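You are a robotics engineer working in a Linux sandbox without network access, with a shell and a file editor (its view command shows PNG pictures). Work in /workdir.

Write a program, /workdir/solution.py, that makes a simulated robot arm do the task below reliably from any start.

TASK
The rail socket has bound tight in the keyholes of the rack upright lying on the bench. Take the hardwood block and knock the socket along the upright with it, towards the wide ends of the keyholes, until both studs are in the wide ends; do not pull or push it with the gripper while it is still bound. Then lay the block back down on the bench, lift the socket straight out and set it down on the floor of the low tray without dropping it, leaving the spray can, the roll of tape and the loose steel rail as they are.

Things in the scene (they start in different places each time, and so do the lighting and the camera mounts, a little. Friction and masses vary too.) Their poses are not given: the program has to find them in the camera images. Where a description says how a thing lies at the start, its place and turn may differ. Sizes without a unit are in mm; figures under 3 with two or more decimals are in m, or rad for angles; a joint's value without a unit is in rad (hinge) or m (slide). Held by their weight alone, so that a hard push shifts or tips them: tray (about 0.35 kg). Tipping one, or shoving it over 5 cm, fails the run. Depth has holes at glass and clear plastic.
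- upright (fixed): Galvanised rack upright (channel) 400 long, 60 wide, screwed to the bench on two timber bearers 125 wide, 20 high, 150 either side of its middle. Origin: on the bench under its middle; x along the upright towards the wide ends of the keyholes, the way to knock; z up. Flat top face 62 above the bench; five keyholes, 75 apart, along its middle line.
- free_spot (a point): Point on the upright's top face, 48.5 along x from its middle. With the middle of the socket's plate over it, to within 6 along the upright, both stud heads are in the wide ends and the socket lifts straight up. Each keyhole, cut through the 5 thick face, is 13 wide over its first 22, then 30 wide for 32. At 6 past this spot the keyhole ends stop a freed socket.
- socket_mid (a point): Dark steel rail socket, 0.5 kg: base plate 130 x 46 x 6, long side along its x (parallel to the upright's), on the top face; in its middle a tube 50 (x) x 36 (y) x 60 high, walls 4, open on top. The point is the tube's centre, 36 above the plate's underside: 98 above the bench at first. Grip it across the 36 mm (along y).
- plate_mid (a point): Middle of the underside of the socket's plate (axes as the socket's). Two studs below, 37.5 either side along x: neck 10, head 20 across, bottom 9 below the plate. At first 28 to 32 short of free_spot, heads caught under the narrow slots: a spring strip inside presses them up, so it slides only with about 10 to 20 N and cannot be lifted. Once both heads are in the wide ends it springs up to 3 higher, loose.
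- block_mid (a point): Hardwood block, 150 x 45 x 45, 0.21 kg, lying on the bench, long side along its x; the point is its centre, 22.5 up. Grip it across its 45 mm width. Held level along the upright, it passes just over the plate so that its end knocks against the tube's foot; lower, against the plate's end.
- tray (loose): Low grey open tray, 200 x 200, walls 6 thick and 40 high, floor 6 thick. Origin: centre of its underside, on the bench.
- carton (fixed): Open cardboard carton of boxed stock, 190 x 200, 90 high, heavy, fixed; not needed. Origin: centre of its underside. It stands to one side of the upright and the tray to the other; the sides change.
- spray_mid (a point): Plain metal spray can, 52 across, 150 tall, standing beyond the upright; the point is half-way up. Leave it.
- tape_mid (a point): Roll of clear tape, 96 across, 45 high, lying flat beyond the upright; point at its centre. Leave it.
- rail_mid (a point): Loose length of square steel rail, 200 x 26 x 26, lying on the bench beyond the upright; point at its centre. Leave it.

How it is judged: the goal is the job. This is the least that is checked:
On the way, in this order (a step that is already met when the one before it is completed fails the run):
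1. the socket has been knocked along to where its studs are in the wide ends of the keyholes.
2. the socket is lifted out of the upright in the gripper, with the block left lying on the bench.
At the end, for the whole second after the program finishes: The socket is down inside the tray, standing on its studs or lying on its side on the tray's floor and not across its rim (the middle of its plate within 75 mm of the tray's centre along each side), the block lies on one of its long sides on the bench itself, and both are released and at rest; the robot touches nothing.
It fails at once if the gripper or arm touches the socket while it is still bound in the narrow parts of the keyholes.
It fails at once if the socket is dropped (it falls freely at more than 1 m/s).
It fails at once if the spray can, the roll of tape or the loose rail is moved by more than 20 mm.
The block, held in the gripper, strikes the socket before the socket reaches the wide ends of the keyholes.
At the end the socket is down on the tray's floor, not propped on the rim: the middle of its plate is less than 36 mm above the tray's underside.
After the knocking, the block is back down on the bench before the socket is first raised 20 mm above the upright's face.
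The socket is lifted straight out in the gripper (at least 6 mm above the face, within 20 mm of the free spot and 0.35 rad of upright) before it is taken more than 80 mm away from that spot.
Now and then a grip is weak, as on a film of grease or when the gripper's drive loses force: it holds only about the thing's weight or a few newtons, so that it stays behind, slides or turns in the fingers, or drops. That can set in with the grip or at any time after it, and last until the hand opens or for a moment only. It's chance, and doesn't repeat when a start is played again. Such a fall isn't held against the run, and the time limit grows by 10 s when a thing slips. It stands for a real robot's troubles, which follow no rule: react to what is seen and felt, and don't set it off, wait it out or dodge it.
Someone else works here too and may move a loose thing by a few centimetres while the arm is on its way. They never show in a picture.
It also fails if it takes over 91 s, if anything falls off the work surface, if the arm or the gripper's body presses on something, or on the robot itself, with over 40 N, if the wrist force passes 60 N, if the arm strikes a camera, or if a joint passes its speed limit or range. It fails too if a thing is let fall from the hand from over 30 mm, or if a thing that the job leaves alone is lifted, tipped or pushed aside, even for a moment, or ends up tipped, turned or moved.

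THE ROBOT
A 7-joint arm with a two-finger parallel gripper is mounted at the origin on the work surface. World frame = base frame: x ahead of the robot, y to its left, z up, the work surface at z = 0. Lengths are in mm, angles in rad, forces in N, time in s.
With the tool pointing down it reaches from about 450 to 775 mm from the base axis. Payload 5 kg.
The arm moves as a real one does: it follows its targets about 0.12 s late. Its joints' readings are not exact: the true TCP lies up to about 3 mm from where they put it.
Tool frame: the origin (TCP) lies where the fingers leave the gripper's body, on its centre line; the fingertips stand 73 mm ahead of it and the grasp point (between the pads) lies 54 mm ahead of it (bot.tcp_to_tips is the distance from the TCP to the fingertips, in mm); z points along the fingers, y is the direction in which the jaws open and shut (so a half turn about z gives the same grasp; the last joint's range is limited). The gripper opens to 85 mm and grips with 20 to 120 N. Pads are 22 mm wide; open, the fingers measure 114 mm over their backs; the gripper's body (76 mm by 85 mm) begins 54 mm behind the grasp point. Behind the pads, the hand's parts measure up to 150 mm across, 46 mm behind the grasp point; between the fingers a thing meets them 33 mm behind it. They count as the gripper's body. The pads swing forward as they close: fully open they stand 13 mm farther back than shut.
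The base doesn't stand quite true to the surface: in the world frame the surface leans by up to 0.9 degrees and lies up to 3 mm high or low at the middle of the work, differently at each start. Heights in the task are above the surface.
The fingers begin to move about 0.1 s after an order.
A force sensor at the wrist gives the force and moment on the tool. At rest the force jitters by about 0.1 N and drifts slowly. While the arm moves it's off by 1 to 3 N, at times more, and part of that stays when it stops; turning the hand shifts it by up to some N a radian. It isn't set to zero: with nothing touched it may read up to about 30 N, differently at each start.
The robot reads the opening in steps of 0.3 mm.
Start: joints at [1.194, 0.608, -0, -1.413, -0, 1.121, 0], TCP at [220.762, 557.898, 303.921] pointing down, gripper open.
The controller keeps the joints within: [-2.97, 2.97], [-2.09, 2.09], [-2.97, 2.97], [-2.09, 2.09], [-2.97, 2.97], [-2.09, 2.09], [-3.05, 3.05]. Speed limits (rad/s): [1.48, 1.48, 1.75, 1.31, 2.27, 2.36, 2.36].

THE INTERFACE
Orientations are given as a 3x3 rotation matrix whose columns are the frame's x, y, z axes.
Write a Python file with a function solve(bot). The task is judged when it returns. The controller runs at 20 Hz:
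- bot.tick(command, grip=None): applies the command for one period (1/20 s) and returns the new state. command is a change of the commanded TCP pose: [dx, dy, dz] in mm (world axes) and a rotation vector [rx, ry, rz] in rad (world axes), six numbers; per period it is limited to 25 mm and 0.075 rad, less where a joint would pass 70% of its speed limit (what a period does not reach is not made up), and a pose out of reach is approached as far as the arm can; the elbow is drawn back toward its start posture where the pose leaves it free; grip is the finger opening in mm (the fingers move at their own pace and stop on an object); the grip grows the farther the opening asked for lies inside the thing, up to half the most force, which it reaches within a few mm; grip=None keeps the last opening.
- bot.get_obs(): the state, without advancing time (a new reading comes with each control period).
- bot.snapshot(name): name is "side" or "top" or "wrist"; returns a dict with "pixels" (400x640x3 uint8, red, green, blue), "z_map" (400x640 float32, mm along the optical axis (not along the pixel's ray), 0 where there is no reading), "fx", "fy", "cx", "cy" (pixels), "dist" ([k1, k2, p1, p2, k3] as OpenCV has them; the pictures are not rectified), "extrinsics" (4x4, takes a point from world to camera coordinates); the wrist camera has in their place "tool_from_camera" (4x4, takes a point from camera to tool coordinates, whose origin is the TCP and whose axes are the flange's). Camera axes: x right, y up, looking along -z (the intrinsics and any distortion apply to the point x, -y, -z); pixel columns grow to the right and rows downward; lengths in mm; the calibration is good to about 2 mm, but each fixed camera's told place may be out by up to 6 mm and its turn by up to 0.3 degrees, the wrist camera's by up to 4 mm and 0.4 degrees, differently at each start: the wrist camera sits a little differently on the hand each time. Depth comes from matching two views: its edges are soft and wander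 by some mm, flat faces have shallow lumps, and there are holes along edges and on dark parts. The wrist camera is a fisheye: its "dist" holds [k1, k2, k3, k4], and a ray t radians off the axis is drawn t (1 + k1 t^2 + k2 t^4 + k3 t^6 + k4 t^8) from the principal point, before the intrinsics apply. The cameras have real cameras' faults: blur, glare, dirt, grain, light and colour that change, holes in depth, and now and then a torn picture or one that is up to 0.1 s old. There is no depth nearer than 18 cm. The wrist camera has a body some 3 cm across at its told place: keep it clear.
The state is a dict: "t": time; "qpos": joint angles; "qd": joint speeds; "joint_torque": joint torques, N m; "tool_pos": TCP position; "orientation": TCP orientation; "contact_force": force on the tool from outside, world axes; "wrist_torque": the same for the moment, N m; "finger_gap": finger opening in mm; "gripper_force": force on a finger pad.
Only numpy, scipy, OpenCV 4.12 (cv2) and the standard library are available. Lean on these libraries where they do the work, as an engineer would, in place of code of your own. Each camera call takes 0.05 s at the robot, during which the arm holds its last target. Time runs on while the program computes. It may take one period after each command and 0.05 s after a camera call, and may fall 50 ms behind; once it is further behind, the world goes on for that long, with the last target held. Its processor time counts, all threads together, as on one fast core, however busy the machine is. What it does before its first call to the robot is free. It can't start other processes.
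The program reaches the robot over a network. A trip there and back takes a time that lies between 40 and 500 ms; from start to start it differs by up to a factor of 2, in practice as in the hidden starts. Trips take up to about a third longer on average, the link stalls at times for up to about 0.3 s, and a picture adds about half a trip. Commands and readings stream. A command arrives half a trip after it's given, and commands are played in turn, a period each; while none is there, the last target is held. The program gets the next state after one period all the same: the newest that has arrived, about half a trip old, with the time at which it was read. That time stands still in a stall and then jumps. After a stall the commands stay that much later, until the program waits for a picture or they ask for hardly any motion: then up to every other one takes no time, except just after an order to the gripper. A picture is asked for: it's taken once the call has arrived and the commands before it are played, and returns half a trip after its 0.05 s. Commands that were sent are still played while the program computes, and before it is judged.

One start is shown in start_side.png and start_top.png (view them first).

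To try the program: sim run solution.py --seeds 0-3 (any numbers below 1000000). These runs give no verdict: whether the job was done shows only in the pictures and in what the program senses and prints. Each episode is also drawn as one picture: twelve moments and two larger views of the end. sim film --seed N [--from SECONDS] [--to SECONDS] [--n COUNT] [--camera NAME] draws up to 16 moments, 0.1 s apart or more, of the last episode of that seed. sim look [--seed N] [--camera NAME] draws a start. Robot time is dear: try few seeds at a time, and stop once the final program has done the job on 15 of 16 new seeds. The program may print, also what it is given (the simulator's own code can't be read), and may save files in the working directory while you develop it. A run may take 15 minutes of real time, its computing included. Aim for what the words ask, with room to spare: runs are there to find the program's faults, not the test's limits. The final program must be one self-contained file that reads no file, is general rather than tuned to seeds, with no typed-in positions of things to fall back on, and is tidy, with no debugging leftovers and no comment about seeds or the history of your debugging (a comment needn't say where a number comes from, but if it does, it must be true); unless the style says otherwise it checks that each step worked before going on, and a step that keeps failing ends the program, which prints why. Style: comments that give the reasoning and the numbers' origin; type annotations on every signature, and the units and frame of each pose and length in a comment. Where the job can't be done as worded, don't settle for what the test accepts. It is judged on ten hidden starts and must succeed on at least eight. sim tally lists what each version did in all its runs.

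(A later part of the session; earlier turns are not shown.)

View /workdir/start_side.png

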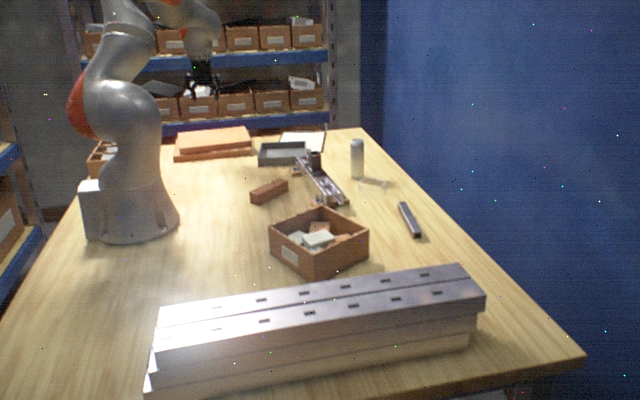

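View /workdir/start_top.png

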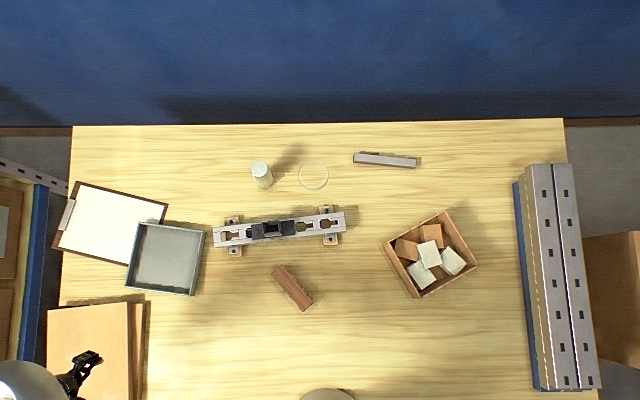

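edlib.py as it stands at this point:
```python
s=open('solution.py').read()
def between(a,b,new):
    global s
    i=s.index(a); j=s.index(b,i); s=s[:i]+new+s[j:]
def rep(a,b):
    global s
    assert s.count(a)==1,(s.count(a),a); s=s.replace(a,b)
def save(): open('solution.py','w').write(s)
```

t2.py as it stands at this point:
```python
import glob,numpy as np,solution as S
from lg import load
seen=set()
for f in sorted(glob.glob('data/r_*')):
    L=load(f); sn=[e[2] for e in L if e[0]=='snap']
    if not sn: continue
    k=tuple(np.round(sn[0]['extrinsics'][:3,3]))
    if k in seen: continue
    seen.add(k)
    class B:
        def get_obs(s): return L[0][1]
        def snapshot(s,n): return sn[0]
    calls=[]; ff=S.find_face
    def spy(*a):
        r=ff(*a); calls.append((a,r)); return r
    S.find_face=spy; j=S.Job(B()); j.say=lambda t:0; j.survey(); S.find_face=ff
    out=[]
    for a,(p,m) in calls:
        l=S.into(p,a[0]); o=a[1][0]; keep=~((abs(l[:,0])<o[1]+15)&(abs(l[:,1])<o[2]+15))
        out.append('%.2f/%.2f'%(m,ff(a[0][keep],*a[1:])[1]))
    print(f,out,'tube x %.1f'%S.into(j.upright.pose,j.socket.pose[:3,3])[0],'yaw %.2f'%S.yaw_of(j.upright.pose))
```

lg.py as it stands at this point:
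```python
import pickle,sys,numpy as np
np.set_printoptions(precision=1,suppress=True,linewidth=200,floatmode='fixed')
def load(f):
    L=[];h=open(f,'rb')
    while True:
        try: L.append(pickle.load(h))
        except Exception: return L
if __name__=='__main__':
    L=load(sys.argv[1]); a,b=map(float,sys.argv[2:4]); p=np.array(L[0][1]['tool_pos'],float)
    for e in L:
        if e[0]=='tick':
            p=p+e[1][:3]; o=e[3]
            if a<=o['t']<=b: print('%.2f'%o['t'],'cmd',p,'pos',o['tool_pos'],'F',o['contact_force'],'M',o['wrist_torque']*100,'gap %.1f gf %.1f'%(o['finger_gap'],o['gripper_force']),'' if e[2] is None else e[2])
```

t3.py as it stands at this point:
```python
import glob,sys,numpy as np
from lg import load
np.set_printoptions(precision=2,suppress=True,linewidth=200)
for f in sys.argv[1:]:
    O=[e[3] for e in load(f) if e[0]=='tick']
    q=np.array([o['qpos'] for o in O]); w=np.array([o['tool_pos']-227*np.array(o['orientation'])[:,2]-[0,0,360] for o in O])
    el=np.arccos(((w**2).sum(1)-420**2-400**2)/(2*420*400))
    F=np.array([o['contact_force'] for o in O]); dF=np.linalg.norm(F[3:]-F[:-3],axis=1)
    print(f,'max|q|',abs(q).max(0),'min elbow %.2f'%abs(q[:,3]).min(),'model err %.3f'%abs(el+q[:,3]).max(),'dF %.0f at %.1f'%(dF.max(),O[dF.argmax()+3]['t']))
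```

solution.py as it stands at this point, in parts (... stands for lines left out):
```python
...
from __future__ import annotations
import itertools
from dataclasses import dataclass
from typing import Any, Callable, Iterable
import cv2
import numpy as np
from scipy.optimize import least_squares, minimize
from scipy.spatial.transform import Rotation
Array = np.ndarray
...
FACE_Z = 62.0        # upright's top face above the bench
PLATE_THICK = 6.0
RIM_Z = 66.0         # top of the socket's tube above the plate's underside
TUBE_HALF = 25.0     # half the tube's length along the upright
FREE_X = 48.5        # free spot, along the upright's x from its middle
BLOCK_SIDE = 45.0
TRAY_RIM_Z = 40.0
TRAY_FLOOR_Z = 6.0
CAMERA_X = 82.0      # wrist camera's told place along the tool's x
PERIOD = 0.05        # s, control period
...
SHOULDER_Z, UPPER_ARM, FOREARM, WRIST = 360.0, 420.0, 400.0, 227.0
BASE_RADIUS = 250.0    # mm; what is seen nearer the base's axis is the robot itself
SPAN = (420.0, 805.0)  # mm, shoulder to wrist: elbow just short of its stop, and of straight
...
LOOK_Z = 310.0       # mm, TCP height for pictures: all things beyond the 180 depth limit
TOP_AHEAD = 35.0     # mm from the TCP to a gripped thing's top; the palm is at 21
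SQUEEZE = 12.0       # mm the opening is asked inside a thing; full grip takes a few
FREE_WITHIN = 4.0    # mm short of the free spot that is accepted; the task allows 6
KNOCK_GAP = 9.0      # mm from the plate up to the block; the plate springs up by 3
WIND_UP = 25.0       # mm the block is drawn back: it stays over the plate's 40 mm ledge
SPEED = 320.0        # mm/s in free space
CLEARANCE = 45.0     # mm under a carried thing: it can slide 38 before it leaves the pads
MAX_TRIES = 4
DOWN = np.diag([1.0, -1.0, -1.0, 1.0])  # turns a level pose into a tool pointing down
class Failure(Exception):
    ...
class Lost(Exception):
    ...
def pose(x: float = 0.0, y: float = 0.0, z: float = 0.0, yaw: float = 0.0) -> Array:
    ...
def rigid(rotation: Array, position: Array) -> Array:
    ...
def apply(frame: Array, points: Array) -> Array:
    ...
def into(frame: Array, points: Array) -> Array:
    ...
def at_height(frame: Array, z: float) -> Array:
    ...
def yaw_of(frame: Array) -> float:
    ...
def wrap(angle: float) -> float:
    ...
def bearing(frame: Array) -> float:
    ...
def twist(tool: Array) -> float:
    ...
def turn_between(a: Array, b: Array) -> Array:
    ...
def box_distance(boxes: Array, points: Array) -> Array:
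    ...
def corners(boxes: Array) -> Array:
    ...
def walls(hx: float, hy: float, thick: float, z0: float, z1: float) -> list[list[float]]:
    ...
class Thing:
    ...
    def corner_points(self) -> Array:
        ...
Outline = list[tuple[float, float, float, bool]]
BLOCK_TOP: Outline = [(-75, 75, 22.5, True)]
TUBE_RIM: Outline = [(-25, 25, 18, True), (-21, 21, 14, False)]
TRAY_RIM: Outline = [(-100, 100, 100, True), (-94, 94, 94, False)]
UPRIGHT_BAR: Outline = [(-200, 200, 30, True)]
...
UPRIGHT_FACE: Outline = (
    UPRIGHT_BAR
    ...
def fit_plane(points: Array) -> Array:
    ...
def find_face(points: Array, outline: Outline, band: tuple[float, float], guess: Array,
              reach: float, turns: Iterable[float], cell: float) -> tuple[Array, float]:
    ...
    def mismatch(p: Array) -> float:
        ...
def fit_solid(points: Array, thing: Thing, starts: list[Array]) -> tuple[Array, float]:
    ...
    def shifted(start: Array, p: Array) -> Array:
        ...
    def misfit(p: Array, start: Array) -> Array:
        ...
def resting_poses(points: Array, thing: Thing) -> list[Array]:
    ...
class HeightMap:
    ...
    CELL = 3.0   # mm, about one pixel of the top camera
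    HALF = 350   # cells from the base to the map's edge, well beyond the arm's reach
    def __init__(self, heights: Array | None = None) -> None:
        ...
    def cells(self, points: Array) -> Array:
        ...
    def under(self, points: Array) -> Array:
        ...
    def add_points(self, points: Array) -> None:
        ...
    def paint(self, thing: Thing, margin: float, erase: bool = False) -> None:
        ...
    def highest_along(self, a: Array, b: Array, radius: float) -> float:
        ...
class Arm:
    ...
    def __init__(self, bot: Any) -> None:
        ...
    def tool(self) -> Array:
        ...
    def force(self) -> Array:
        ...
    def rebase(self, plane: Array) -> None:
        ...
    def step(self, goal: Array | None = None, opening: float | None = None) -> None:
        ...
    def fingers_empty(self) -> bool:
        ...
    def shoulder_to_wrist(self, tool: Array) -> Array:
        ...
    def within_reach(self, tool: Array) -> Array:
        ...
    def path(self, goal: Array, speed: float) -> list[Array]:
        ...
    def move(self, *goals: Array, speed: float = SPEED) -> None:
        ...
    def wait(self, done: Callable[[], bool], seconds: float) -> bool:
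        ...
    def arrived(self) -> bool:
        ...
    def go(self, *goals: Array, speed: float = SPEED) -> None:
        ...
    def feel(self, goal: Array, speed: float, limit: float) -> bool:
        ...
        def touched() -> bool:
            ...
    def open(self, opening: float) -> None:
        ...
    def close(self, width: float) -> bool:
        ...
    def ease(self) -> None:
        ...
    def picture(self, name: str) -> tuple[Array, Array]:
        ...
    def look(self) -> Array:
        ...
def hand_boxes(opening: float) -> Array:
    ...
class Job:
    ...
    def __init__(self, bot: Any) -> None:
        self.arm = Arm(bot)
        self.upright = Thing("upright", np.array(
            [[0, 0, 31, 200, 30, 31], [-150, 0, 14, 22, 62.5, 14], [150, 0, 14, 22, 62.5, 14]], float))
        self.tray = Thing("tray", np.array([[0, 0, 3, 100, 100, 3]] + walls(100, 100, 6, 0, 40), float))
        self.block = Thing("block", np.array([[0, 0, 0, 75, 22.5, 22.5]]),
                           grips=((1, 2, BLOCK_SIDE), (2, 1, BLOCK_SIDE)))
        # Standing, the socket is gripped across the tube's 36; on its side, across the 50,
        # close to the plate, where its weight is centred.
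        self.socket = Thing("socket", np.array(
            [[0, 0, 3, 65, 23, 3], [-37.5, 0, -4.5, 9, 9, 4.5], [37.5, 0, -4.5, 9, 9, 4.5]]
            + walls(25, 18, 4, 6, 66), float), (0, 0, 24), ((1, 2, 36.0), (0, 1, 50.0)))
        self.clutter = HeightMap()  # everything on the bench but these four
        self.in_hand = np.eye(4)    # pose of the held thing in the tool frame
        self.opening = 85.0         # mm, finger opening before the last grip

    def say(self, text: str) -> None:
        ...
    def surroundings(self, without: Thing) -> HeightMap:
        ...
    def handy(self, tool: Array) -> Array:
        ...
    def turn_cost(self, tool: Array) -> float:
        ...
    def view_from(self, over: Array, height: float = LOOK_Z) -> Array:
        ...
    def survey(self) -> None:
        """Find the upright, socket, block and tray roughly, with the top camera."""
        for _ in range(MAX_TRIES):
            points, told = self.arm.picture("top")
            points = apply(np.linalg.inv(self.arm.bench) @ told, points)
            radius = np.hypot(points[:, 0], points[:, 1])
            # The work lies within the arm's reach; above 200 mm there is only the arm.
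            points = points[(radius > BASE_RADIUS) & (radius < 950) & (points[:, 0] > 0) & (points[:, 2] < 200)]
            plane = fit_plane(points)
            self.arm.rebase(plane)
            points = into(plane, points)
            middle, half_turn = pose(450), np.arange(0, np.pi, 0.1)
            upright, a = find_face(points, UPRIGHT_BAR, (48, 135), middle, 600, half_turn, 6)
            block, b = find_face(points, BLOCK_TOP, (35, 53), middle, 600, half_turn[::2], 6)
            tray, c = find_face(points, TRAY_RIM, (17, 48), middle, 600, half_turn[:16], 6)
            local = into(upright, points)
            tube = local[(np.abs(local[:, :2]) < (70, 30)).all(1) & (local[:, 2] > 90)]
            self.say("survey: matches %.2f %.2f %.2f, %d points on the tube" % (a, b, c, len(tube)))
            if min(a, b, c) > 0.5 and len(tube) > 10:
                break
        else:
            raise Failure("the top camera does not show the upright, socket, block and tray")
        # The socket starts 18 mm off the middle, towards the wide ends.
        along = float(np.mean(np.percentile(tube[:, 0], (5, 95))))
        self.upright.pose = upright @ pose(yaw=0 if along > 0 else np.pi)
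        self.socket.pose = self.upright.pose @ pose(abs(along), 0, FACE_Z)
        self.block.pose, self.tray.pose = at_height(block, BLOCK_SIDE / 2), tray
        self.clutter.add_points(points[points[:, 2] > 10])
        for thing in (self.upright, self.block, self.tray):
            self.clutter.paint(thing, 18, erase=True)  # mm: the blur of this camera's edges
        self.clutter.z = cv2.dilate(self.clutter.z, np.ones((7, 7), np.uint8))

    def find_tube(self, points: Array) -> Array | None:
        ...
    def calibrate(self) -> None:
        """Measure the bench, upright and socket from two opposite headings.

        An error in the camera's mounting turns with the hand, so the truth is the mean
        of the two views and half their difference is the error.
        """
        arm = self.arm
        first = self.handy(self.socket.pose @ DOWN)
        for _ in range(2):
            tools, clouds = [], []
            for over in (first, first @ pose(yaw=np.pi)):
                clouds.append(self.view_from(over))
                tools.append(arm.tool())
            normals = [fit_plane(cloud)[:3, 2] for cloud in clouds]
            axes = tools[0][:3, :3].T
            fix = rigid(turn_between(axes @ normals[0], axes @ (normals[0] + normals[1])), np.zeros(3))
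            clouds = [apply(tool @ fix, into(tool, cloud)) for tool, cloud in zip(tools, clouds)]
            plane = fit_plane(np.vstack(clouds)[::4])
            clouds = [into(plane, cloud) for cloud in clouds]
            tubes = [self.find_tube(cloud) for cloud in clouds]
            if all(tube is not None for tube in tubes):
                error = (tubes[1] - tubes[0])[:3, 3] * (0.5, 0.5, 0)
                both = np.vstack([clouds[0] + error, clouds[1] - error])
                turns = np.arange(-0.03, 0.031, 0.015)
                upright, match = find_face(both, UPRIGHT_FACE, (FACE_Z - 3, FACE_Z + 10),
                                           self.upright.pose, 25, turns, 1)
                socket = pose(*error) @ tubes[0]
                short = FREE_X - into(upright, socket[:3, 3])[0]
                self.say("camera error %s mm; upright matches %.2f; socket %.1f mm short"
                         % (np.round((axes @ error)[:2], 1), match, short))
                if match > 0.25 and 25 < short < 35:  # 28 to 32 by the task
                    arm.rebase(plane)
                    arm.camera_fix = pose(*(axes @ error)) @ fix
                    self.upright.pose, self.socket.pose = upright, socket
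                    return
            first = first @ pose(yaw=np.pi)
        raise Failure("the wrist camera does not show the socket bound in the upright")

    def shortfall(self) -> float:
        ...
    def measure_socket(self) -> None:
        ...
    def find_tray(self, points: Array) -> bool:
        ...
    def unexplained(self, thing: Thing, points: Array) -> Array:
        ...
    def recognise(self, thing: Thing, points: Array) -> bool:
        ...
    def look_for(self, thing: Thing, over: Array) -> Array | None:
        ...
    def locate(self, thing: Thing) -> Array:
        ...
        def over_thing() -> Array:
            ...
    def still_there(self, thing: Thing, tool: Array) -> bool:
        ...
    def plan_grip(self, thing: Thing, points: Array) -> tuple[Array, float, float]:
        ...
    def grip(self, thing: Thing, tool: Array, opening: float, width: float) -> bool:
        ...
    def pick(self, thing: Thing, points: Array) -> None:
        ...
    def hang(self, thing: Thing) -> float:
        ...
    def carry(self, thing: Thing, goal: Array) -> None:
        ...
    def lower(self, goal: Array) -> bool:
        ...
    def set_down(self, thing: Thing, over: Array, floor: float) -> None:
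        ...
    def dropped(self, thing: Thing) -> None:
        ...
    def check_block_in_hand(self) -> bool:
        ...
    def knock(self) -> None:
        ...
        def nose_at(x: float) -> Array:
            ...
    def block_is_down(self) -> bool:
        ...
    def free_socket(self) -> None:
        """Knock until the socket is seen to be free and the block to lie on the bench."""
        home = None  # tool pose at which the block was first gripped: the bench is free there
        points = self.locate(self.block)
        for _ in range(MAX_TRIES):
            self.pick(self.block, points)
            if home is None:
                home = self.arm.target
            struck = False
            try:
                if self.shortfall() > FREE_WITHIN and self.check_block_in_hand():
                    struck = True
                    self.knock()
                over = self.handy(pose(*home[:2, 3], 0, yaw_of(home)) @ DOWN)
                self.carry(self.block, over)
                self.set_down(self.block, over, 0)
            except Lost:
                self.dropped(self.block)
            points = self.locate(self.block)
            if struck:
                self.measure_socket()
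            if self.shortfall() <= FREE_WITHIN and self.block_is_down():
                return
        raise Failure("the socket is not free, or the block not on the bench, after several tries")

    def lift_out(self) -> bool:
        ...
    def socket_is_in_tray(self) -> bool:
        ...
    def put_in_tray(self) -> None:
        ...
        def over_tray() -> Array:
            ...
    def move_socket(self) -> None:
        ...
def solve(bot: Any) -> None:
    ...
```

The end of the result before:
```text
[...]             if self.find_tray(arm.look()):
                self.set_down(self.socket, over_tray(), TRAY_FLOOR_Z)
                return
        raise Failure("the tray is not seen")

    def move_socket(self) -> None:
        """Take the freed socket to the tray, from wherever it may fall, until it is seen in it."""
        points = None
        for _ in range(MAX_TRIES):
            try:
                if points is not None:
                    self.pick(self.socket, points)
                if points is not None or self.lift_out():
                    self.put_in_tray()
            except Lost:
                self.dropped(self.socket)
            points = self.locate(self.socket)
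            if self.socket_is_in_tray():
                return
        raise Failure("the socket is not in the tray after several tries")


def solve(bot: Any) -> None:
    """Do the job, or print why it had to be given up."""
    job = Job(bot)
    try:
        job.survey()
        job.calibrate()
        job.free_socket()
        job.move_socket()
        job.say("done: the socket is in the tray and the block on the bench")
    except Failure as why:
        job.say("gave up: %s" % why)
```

```bash
cd /workdir; cat > ed.py <<'E'
from edlib import *
between('            # The work lies within','            plane = fit_plane(points)','''            # The work lies within the arm's reach; above 200 mm there is only the arm.
            points = points[(radius > BASE_RADIUS) & (radius < 1000) & (points[:, 2] < 200)]
''')
between('            middle, half_turn','            local = into(upright','''            # The height bands (mm) are wide, as this camera blurs thin parts downwards.
            base, reach, turns = pose(), SPAN[1], np.arange(0, np.pi, 0.1)
            upright, a = find_face(points, UPRIGHT_BAR, (48, 135), base, reach, turns, 6)
            block, b = find_face(points, BLOCK_TOP, (35, 53), base, reach, turns[::2], 6)
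            tray, c = find_face(points, TRAY_RIM, (17, 48), base, reach, turns[:16], 6)
''')
rep('''            if min(a, b, c) > 0.5 and len(tube) > 10:
''','''            if min(a, b, c) > 0.5 and len(tube) > 10:  # true matches score about 0.8
''')
rep('''                short = FREE_X - into(upright, socket[:3, 3])[0]
''','''                along, across, _ = into(upright, socket[:3, 3])
                short = FREE_X - along
''')
rep('''                if match > 0.25 and 25 < short < 35:  # 28 to 32 by the task
''','''                # By the task it is 28 to 32 mm short, and the slots leave 1.5 mm to each side.
                if match > 0.25 and 25 < short < 35 and abs(across) < 3.5:
''')
between('            struck = False','            if self.shortfall() <= FREE_WITHIN and','''            unmeasured = False  # whether the socket may have moved since it was last seen
            try:
                if self.shortfall() > FREE_WITHIN and self.check_block_in_hand():
                    unmeasured = True
                    self.knock()
                over = self.handy(pose(*home[:2, 3], 0, yaw_of(home)) @ DOWN)
                self.carry(self.block, over)
                self.set_down(self.block, over, 0)
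            except Lost:
                self.dropped(self.block)
                if unmeasured:  # first, to tell the socket from a block that lies against it
                    self.measure_socket()
                    unmeasured = False
            points = self.locate(self.block)
            if unmeasured:
                self.measure_socket()
''')
rep('''        self.upright = Thing("upright"''','''        # The bearers are 20 high by the task; 28 takes in the brackets seen on them.
        self.upright = Thing("upright"''')
save()
E
python3 ed.py; python3 t2.py
cat >> inj.txt <<'E'
E
mk(){ (cat solution.py wrap.txt; echo "HOOK='$2';NTH=$3;DELAY=$4;LEN=$5;OPEN=$6"; cat inj.txt) > $1; }
# a: weak grip from just before the first blow; b: brief slide of the socket; c: socket let go over the tray's rim; d: brief slide of the block on its way in
mk a.py lower 1 62 110 0.22; mk b.py put_in_tray 1 16 2 0.35; mk c.py put_in_tray 1 26 8 2; mk d.py lower 1 4 2 0.5
for x in a:7 b:12 c:6 d:4; do sim run ${x%:*}.py --seeds ${x#*:} | grep -v drawn; done
```

```text
data/r_14187897.pkl ['0.77/0.40', '0.78/0.48', '0.85/0.43'] tube x 17.1 yaw 1.84
data/r_14302419.pkl ['0.83/0.44', '0.79/0.44', '0.86/0.37'] tube x 16.6 yaw 1.62
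data/r_14583810.pkl ['0.81/0.44', '0.78/0.42', '0.81/0.40'] tube x 20.0 yaw 1.32
data/r_14583897.pkl ['0.83/0.45', '0.77/0.42', '0.81/0.36'] tube x 18.8 yaw 1.32
data/r_14764999.pkl ['0.77/0.43', '0.77/0.49', '0.84/0.38'] tube x 15.2 yaw 1.44
data/r_14820721.pkl ['0.82/0.45', '0.78/0.46', '0.84/0.42'] tube x 18.4 yaw 1.50
data/r_14954938.pkl ['0.82/0.45', '0.77/0.39', '0.85/0.36'] tube x 19.6 yaw 1.74
data/r_14954940.pkl ['0.79/0.46', '0.78/0.46', '0.88/0.38'] tube x 16.2 yaw 1.41
data/r_14954978.pkl ['0.82/0.44', '0.78/0.44', '0.82/0.37'] tube x 19.4 yaw 1.36
data/r_15000506.pkl ['0.82/0.42', '0.76/0.46', '0.80/0.39'] tube x 18.7 yaw 1.29
data/r_15005941.pkl ['0.80/0.42', '0.77/0.45', '0.82/0.43'] tube x 16.1 yaw 1.38
seed 7: stopped at 25.82 s: the force at the wrist passed 60 N (25.82 s, 0.4 s of it while the program computed)
  peaks (forces smoothed over 0.04 s; joint_speed as a share of its limit): {'wrist_N': 65.92, 'joint_speed': 0.54}
  printed:
    data/r_15202328201.pkl
      0.2 s  survey: matches 0.79 0.78 0.88, 138 points on the tube
      7.0 s  camera error [-0.2  0.5] mm; upright matches 0.73; socket 31.0 mm short
      8.7 s  block at [422.8  99.7  22.6], 98 % of 9812 points fit
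     14.5 s  block's end -0.6 mm from where it was expected
    INJECT
     19.7 s  the block slipped from the fingers
     21.8 s  socket -30.9 mm from the free spot, -0.2 mm above the face
     23.1 s  block at [ 528.2 -129.8   87.5], 99 % of 14975 points fit
1 run
seed 12: ran (56.1 s, 1.08 s of it while the program computed)
  peaks (forces smoothed over 0.04 s; joint_speed as a share of its limit): {'wrist_N': 22.99, 'joint_speed': 0.7}
  printed:
    data/r_15226050024.pkl
      0.2 s  survey: matches 0.80 0.77 0.82, 132 points on the tube
      6.8 s  camera error [-1.2 -0.9] mm; upright matches 0.71; socket 30.5 mm short
      9.9 s  block at [473.   75.8  22.6], 98 % of 9835 points fit
     15.3 s  block's end +0.2 mm from where it was expected
     20.3 s  knock, aimed 21.0 mm short of the free spot
     21.4 s  knock, aimed 11.5 mm short of the free spot
     22.5 s  knock, aimed 2.0 mm short of the free spot
     28.4 s  block touched down +0.1 mm from the expected height
     30.9 s  block at [474.2  74.5  22.7], 98 % of 9980 points fit
     32.8 s  socket -1.8 mm from the free spot, 2.7 mm above the face
    INJECT
     37.5 s  the socket slipped from the fingers
     39.1 s  socket at [609.8 -26.5  71.7], 94 % of 11148 points fit
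     48.6 s  tray matches 0.44, 5 mm from its last place
     52.0 s  socket touched down +0.6 mm from the expected height
     54.4 s  tray matches 0.79, 1 mm from its last place
     54.4 s  socket at [ 425.  -443.    15.3], 96 % of 6251 points fit
     54.4 s  done: the socket is in the tray and the block on the bench
1 run
seed 6: ran (51.63 s, 1.11 s of it while the program computed)
  peaks (forces smoothed over 0.04 s; joint_speed as a share of its limit): {'wrist_N': 24.83, 'joint_speed': 0.55}
  printed:
    data/r_15268935428.pkl
      0.1 s  survey: matches 0.82 0.78 0.84, 132 points on the tube
      6.7 s  camera error [-0.1 -2.2] mm; upright matches 0.73; socket 28.0 mm short
      8.3 s  block at [443.7  49.7  22.5], 98 % of 9769 points fit
     13.7 s  block's end +2.0 mm from where it was expected
     18.8 s  knock, aimed 19.3 mm short of the free spot
     20.1 s  knock, aimed 10.7 mm short of the free spot
     21.4 s  knock, aimed 2.0 mm short of the free spot
     27.1 s  block touched down -0.1 mm from the expected height
     29.5 s  block at [442.8  49.   22.5], 98 % of 9845 points fit
     31.1 s  socket -2.0 mm from the free spot, 2.5 mm above the face
    INJECT
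     36.3 s  the socket slipped from the fingers
     37.9 s  socket at [ 566.8 -103.3   62.5], 93 % of 6208 points fit
     44.7 s  tray matches 0.41, 2 mm from its last place
     47.7 s  socket touched down +1.6 mm from the expected height
     49.9 s  tray matches 0.79, 1 mm from its last place
     49.9 s  socket at [ 538.3 -318.4   15.3], 95 % of 6475 points fit
     49.9 s  done: the socket is in the tray and the block on the bench
1 run
seed 4: ran (54.53 s, 0.76 s of it while the program computed)
  peaks (forces smoothed over 0.04 s; joint_speed as a share of its limit): {'wrist_N': 22.73, 'joint_speed': 0.56}
  printed:
    data/r_15312789483.pkl
      0.2 s  survey: matches 0.81 0.78 0.81, 139 points on the tube
      6.9 s  camera error [-0.5 -0.9] mm; upright matches 0.71; socket 29.5 mm short
      8.8 s  block at [421.8  39.2  22.8], 98 % of 9900 points fit
     14.1 s  block's end +0.9 mm from where it was expected
    INJECT
     16.1 s  the block slipped from the fingers
     18.1 s  socket -29.5 mm from the free spot, 0.4 mm above the face
     19.4 s  block at [554.6 -56.4  88.1], 96 % of 15002 points fit
     24.5 s  block's end +1.6 mm from where it was expected
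     28.3 s  knock, aimed 20.3 mm short of the free spot
     29.4 s  knock, aimed 11.2 mm short of the free spot
     30.6 s  knock, aimed 2.0 mm short of the free spot
     36.2 s  block touched down +3.4 mm from the expected height
     38.8 s  block at [422.2  38.3  22.8], 98 % of 9812 points fit
     40.6 s  socket -1.7 mm from the free spot, 3.1 mm above the face
     47.3 s  tray matches 0.44, 6 mm from its last place
     50.6 s  socket touched down +0.7 mm from the expected height
     52.8 s  tray matches 0.81, 1 mm from its last place
     52.8 s  socket at [398.3 323.9  16. ], 94 % of 6340 points fit
     52.8 s  done: the socket is in the tray and the block on the bench
1 run
```

```bash
cd /workdir; python3 lg.py data/r_15202328201.pkl 19.0 19.9 | cut -c1-200; python3 lg.py data/r_15202328201.pkl 24.5 26 | cut -c1-200| awk 'NR%2'; echo;  python3 lg.py data/r_15226050024.pkl 37 49 | cut -c1-200| awk 'NR%5==0'; python3 t3.py data/r_15226050024.pkl
```

```text
19.02 cmd [ 527.5 -134.3  159.1] pos [ 527.4 -134.3  159.2] F [ -0.1 -15.1  -1.4] M [-37.9   0.9 -11.4] gap 44.8 gf 6.9 43.34
19.07 cmd [ 527.5 -134.3  159.1] pos [ 527.4 -134.3  159.1] F [ -0.1 -15.1  -1.3] M [-38.0   0.6 -11.2] gap 44.8 gf 6.9 33.0
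19.12 cmd [ 527.5 -134.3  159.1] pos [ 527.4 -134.3  159.0] F [ -0.2 -15.3  -1.4] M [-37.5   0.4 -11.4] gap 44.8 gf 6.9 
19.17 cmd [ 527.5 -134.3  159.1] pos [ 527.4 -134.3  159.0] F [ -0.1 -15.0  -1.4] M [-38.1   1.0 -11.6] gap 44.8 gf 6.9 
19.22 cmd [ 527.5 -134.3  159.1] pos [ 527.4 -134.3  159.0] F [ -0.0 -15.2  -1.3] M [-37.4   0.4 -11.0] gap 44.8 gf 6.9 
19.27 cmd [ 527.5 -134.3  159.1] pos [ 527.5 -134.3  159.0] F [ -0.3 -15.3  -1.2] M [-38.5   1.1 -10.9] gap 44.5 gf 44.3 
19.31 cmd [ 527.5 -134.3  159.1] pos [ 527.4 -134.3  159.0] F [ -0.3 -15.0  -1.3] M [-37.8   0.9 -10.5] gap 44.3 gf 50.8 45.22
19.36 cmd [ 527.5 -134.3  159.1] pos [ 527.4 -134.3  159.0] F [ -0.0 -15.0  -1.2] M [-37.1   0.3 -11.4] gap 44.3 gf 63.7 45.22
19.42 cmd [ 529.3 -122.9  159.2] pos [ 527.5 -134.3  159.0] F [ -0.1 -15.1  -1.3] M [-38.0   0.8 -11.2] gap 44.3 gf 63.7 45.22
19.48 cmd [ 531.2 -111.5  159.4] pos [ 527.4 -134.3  159.0] F [ -0.1 -15.0  -1.3] M [-38.1   0.6 -11.0] gap 44.3 gf 63.7 45.22
19.52 cmd [ 533.0 -100.1  159.5] pos [ 527.5 -134.3  159.0] F [ -0.3 -15.2  -1.5] M [-37.6   1.1 -11.3] gap 44.3 gf 63.7 45.22
19.57 cmd [ 533.0 -100.1  159.5] pos [ 527.4 -134.3  159.0] F [ -0.0 -15.0  -1.1] M [-37.8   0.2 -11.0] gap 44.8 gf 10.2 45.22
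19.62 cmd [ 533.0 -100.1  159.5] pos [ 527.6 -133.7  159.1] F [ -0.7 -18.9   1.1] M [-57.5   4.9 -10.7] gap 45.1 gf 0.0 45.22
19.68 cmd [ 533.0 -100.1  159.5] pos [ 528.5 -128.3  159.2] F [ -0.7 -17.5   0.8] M [-54.3   3.0 -11.0] gap 45.1 gf 0.0 45.22
19.73 cmd [ 533.0 -100.1  159.5] pos [ 529.9 -119.6  159.3] F [  0.4 -16.3   1.3] M [-44.2   1.7 -11.0] gap 45.1 gf 0.0 45.22
19.77 cmd [ 533.0 -100.1  159.5] pos [ 531.5 -110.1  159.4] F [ -0.1 -12.6   1.0] M [-17.2  -2.5 -10.9] gap 45.1 gf 0.0 45.22
19.82 cmd [ 533.0 -100.1  161.8] pos [ 532.4 -104.2  159.5] F [ -0.1 -11.3   1.3] M [-21.3  -1.7 -10.6] gap 45.1 gf 0.0 45.22
19.88 cmd [ 532.9 -100.1  166.4] pos [ 532.8 -101.7  159.5] F [  0.5 -13.1   1.4] M [-31.0  -0.4 -10.7] gap 45.1 gf 0.0 45.22
24.52 cmd [ 524.4 -139.7  243.2] pos [ 524.2 -140.1  249.9] F [ -0.4 -15.0   1.1] M [-42.6   2.0 -12.3] gap 45.1 gf 0.0 45.22
24.62 cmd [ 524.7 -138.8  227.8] pos [ 524.3 -140.1  249.6] F [ -0.8 -15.0   2.3] M [-42.9   2.3 -12.2] gap 45.1 gf 0.0 45.22
24.73 cmd [ 525.0 -137.8  210.2] pos [ 524.5 -139.9  244.9] F [ -0.5 -15.5   2.7] M [-43.6   1.7 -12.1] gap 45.1 gf 0.0 45.22
24.82 cmd [ 525.2 -137.2  199.2] pos [ 524.7 -139.2  233.9] F [ -0.5 -14.5   2.9] M [-43.4   1.4 -11.6] gap 45.1 gf 0.0 45.22
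24.92 cmd [ 525.2 -137.1  197.0] pos [ 525.0 -138.3  217.7] F [ -0.0 -14.7   0.5] M [-44.2   0.5 -11.2] gap 45.1 gf 0.0 45.22
25.02 cmd [ 525.2 -137.1  197.0] pos [ 525.1 -137.5  204.8] F [ -0.4 -15.3  -0.8] M [-43.6   2.2 -11.7] gap 45.1 gf 0.0 45.22
25.12 cmd [ 525.2 -137.1  197.0] pos [ 525.1 -137.1  198.3] F [ -0.4 -14.9   0.3] M [-43.3   1.5 -11.3] gap 45.1 gf 0.0 45.22
25.23 cmd [ 525.3 -137.0  196.3] pos [ 525.2 -137.1  197.2] F [  0.0 -14.8   1.3] M [-43.2   1.1 -11.7] gap 45.1 gf 0.0 45.22
25.32 cmd [ 525.3 -136.8  192.8] pos [ 525.2 -137.1  197.0] F [ -0.1 -14.8   1.5] M [-42.5   1.5 -11.3] gap 45.1 gf 0.0 45.22
25.43 cmd [ 525.4 -136.5  186.6] pos [ 525.3 -137.1  196.6] F [  0.0 -15.1   2.1] M [-43.1   1.1 -11.8] gap 45.1 gf 0.0 45.22
25.52 cmd [ 525.6 -136.0  178.2] pos [ 525.4 -136.9  194.4] F [  0.0 -15.0   2.4] M [-43.5   1.2 -11.9] gap 45.1 gf 0.0 45.22
25.62 cmd [ 525.8 -135.5  169.9] pos [ 525.5 -136.7  190.1] F [ -0.3 -15.8   2.2] M [-43.2   2.3 -12.1] gap 45.1 gf 0.0 45.22
25.73 cmd [ 525.9 -135.0  161.6] pos [ 525.6 -136.2  182.3] F [ -0.3 -15.3   2.0] M [-43.4   1.5 -11.7] gap 45.1 gf 0.0 

37.24 cmd [610.9 -10.2 221.8] pos [630.1  43.2 221.3] F [ 5.9 18.7 -8.6] M [-64.6   4.5 -62.7] gap 35.4 gf 60.1 36.35
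37.48 cmd [587.3 -75.7 222.0] pos [609.7 -14.5 221.7] F [ 6.0 16.6 -3.2] M [-87.1  10.7 -60.4] gap 36.3 gf 0.0 
37.73 cmd [582.5 -88.8 231.7] pos [586.7 -78.3 222.1] F [ 1.4 13.4 -3.1] M [-115.6   23.3  -55.5] gap 23.9 gf 0.0 
37.99 cmd [582.5 -87.7 247.4] pos [582.5 -88.6 233.6] F [ 4.7 17.4 -5.1] M [-91.0  13.8 -53.4] gap 56.9 gf 0.0 
38.24 cmd [586.1 -69.9 291.6] pos [582.8 -86.2 250.7] F [ 4.5 16.8 -6.2] M [-91.5  15.3 -53.9] gap 62.0 gf 0.0 
38.49 cmd [587.9 -60.5 314.9] pos [586.6 -68.4 295.1] F [ 4.3 18.5 -1.6] M [-83.9  11.6 -57.2] gap 62.0 gf 0.0 
38.73 cmd [587.9 -60.5 314.9] pos [588.0 -60.8 314.4] F [ 4.9 17.2 -3.9] M [-86.4  11.4 -57.5] gap 62.0 gf 0.0 
39.52 cmd [595.1 -59.3 310.9] pos [587.9 -60.5 314.9] F [ 4.5 17.1 -3.8] M [-85.6  13.2 -57.5] gap 62.0 gf 0.0 
39.76 cmd [627.6 -53.7 292.9] pos [598.0 -58.8 309.6] F [ 3.5 16.0 -2.8] M [-91.0  13.3 -54.0] gap 62.0 gf 0.0 
40.01 cmd [660.2 -48.2 274.9] pos [628.3 -53.7 293.0] F [ 5.0 17.5 -4.8] M [-98.4  -0.1 -43.9] gap 62.0 gf 0.0 
40.27 cmd [667.4 -47.0 270.9] pos [655.9 -49.0 277.4] F [ 4.5 17.1 -5.1] M [-107.1  -14.9  -32.8] gap 62.0 gf 0.0 
40.52 cmd [667.4 -47.0 270.9] pos [661.9 -48.0 274.0] F [ 4.9 16.8 -4.0] M [-107.8  -10.3  -29.7] gap 62.0 gf 0.0 
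40.77 cmd [667.4 -47.0 270.9] pos [662.0 -48.0 274.0] F [ 4.6 17.0 -3.9] M [-108.2   -9.3  -28.9] gap 62.0 gf 0.0 
41.01 cmd [667.4 -47.0 270.9] pos [662.0 -48.0 274.0] F [ 4.6 16.9 -3.8] M [-108.2   -9.8  -29.8] gap 62.0 gf 0.0 
41.27 cmd [667.4 -47.0 270.9] pos [662.0 -47.9 274.0] F [ 4.7 17.0 -3.7] M [-108.3   -9.9  -29.8] gap 62.0 gf 0.0 
41.52 cmd [667.4 -47.0 270.9] pos [662.0 -48.0 274.0] F [ 4.6 16.9 -3.8] M [-108.3   -9.4  -29.8] gap 62.0 gf 0.0 
41.77 cmd [668.3 -46.8 270.4] pos [662.0 -48.0 274.0] F [ 4.8 17.0 -3.7] M [-108.2   -9.8  -29.2] gap 62.0 gf 0.0 
42.02 cmd [672.8 -46.0 267.7] pos [664.2 -47.6 272.9] F [ 4.3 16.9 -3.2] M [-109.8  -10.5  -28.0] gap 62.0 gf 0.0 
42.27 cmd [672.8 -46.0 267.7] pos [667.3 -47.0 270.9] F [ 4.4 17.2 -3.8] M [-111.7  -12.9  -27.7] gap 62.0 gf 0.0 
42.74 cmd [666.6 -43.8 247.1] pos [667.3 -46.9 270.4] F [ 4.5 16.7 -2.7] M [-110.3  -12.1  -26.9] gap 66.7 gf 0.0 
42.99 cmd [657.6 -40.6 217.3] pos [660.0 -44.3 245.8] F [ 4.9 16.6 -4.3] M [-110.5  -11.5  -27.1] gap 76.1 gf 0.0 
43.24 cmd [657.6 -40.6 217.3] pos [652.5 -41.6 221.5] F [ 5.0 17.3 -4.0] M [-111.4  -10.0  -28.4] gap 76.1 gf 0.0 
43.48 cmd [655.6 -39.8 210.7] pos [652.2 -41.5 220.4] F [ 4.9 17.2 -3.8] M [-110.0   -8.6  -28.5] gap 76.1 gf 0.0 
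43.74 cmd [649.8 -37.8 191.5] pos [649.6 -40.5 211.8] F [ 4.4 17.7 -3.3] M [-110.7  -11.4  -27.3] gap 76.1 gf 0.0 
43.99 cmd [644.4 -35.8 173.6] pos [643.9 -38.5 192.7] F [ 4.3 17.3 -3.7] M [-111.6   -9.7  -27.9] gap 76.1 gf 0.0 
44.24 cmd [643.2 -35.4 169.7] pos [638.9 -36.7 176.3] F [ 4.8 16.7 -4.3] M [-110.3  -11.0  -27.7] gap 76.1 gf 0.0 
44.48 cmd [643.2 -35.4 169.7] pos [637.8 -36.4 172.9] F [ 4.5 17.1 -3.5] M [-108.8  -10.0  -27.4] gap 76.1 gf 0.0 62.11
44.74 cmd [643.2 -35.4 169.7] pos [637.8 -36.3 172.8] F [ 4.9 17.1 -3.7] M [-109.8   -9.8  -27.1] gap 59.0 gf 0.0 38.11
44.99 cmd [643.2 -35.4 169.7] pos [637.8 -36.3 172.8] F [ 4.9 17.2 -3.7] M [-110.0   -9.9  -27.7] gap 36.9 gf 0.0 
45.24 cmd [643.2 -35.4 171.7] pos [637.9 -36.3 172.9] F [ 4.9 17.2 -0.8] M [-100.7    4.2  -29.0] gap 35.4 gf 60.0 
45.48 cmd [642.8 -35.1 206.8] pos [637.6 -36.3 177.2] F [  4.7  16.8 -10.1] M [-124.7  -46.7  -27.0] gap 35.4 gf 60.1 
45.74 cmd [639.9 -41.2 219.2] pos [637.5 -36.0 211.8] F [ 3.8 16.6 -7.5] M [-121.1  -37.9  -26.7] gap 35.4 gf 60.1 
45.98 cmd [617.4 -91.3 219.3] pos [633.0 -45.4 221.9] F [ 6.5 18.2 -9.4] M [-107.8  -46.2  -32.5] gap 35.4 gf 60.0 
46.23 cmd [ 589.3 -153.8  219.5] pos [610.4 -96.3 222.3] F [ 5.3 16.5 -8.1] M [-128.2  -28.7  -26.9] gap 35.4 gf 60.0 
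46.49 cmd [ 561.2 -216.3  219.6] pos [ 581.5 -160.8  222.5] F [ 6.4 18.4 -8.3] M [-130.4  -13.5  -23.7] gap 35.4 gf 60.1 
46.74 cmd [ 533.2 -278.8  219.8] pos [ 553.4 -223.3  222.6] F [ 5.1 20.1 -9.8] M [-129.1   -0.1  -20.1] gap 35.4 gf 60.1 
46.99 cmd [ 505.1 -341.3  220.0] pos [ 525.3 -285.8  222.8] F [ 4.2 18.5 -7.8] M [-122.9   11.8  -14.3] gap 35.4 gf 60.1 
47.23 cmd [ 477.0 -403.9  220.1] pos [ 499.1 -344.1  222.9] F [ 3.3 19.4 -9.4] M [-114.7   21.7   -8.0] gap 35.4 gf 60.1 
47.49 cmd [ 463.0 -435.1  220.2] pos [ 476.5 -394.4  223.1] F [ 6.3 17.8 -9.9] M [-109.7   29.2   -1.2] gap 35.4 gf 60.1 
47.74 cmd [ 463.3 -435.3  195.6] pos [ 459.0 -432.7  223.0] F [ 5.0 17.0 -8.2] M [-113.9   38.7    3.8] gap 35.4 gf 60.2 
47.99 cmd [ 463.4 -435.4  183.2] pos [ 457.8 -436.2  203.6] F [ 5.1 18.7 -8.1] M [-96.8  30.6   6.5] gap 35.4 gf 60.2 
48.24 cmd [ 463.4 -435.4  183.2] pos [ 457.8 -436.2  186.7] F [ 5.2 18.2 -8.7] M [-96.1  30.1   6.1] gap 35.4 gf 60.2 
48.77 cmd [ 452.0 -436.8  176.4] pos [ 457.9 -436.3  186.2] F [ 5.9 18.8 -8.3] M [-96.2  29.4   5.8] gap 35.4 gf 60.2 
data/r_15226050024.pkl max|q| [1.19 1.01 0.46 1.91 0.31 1.60 1.71] min elbow 0.85 model err 0.001 dF 27 at 13.8
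```

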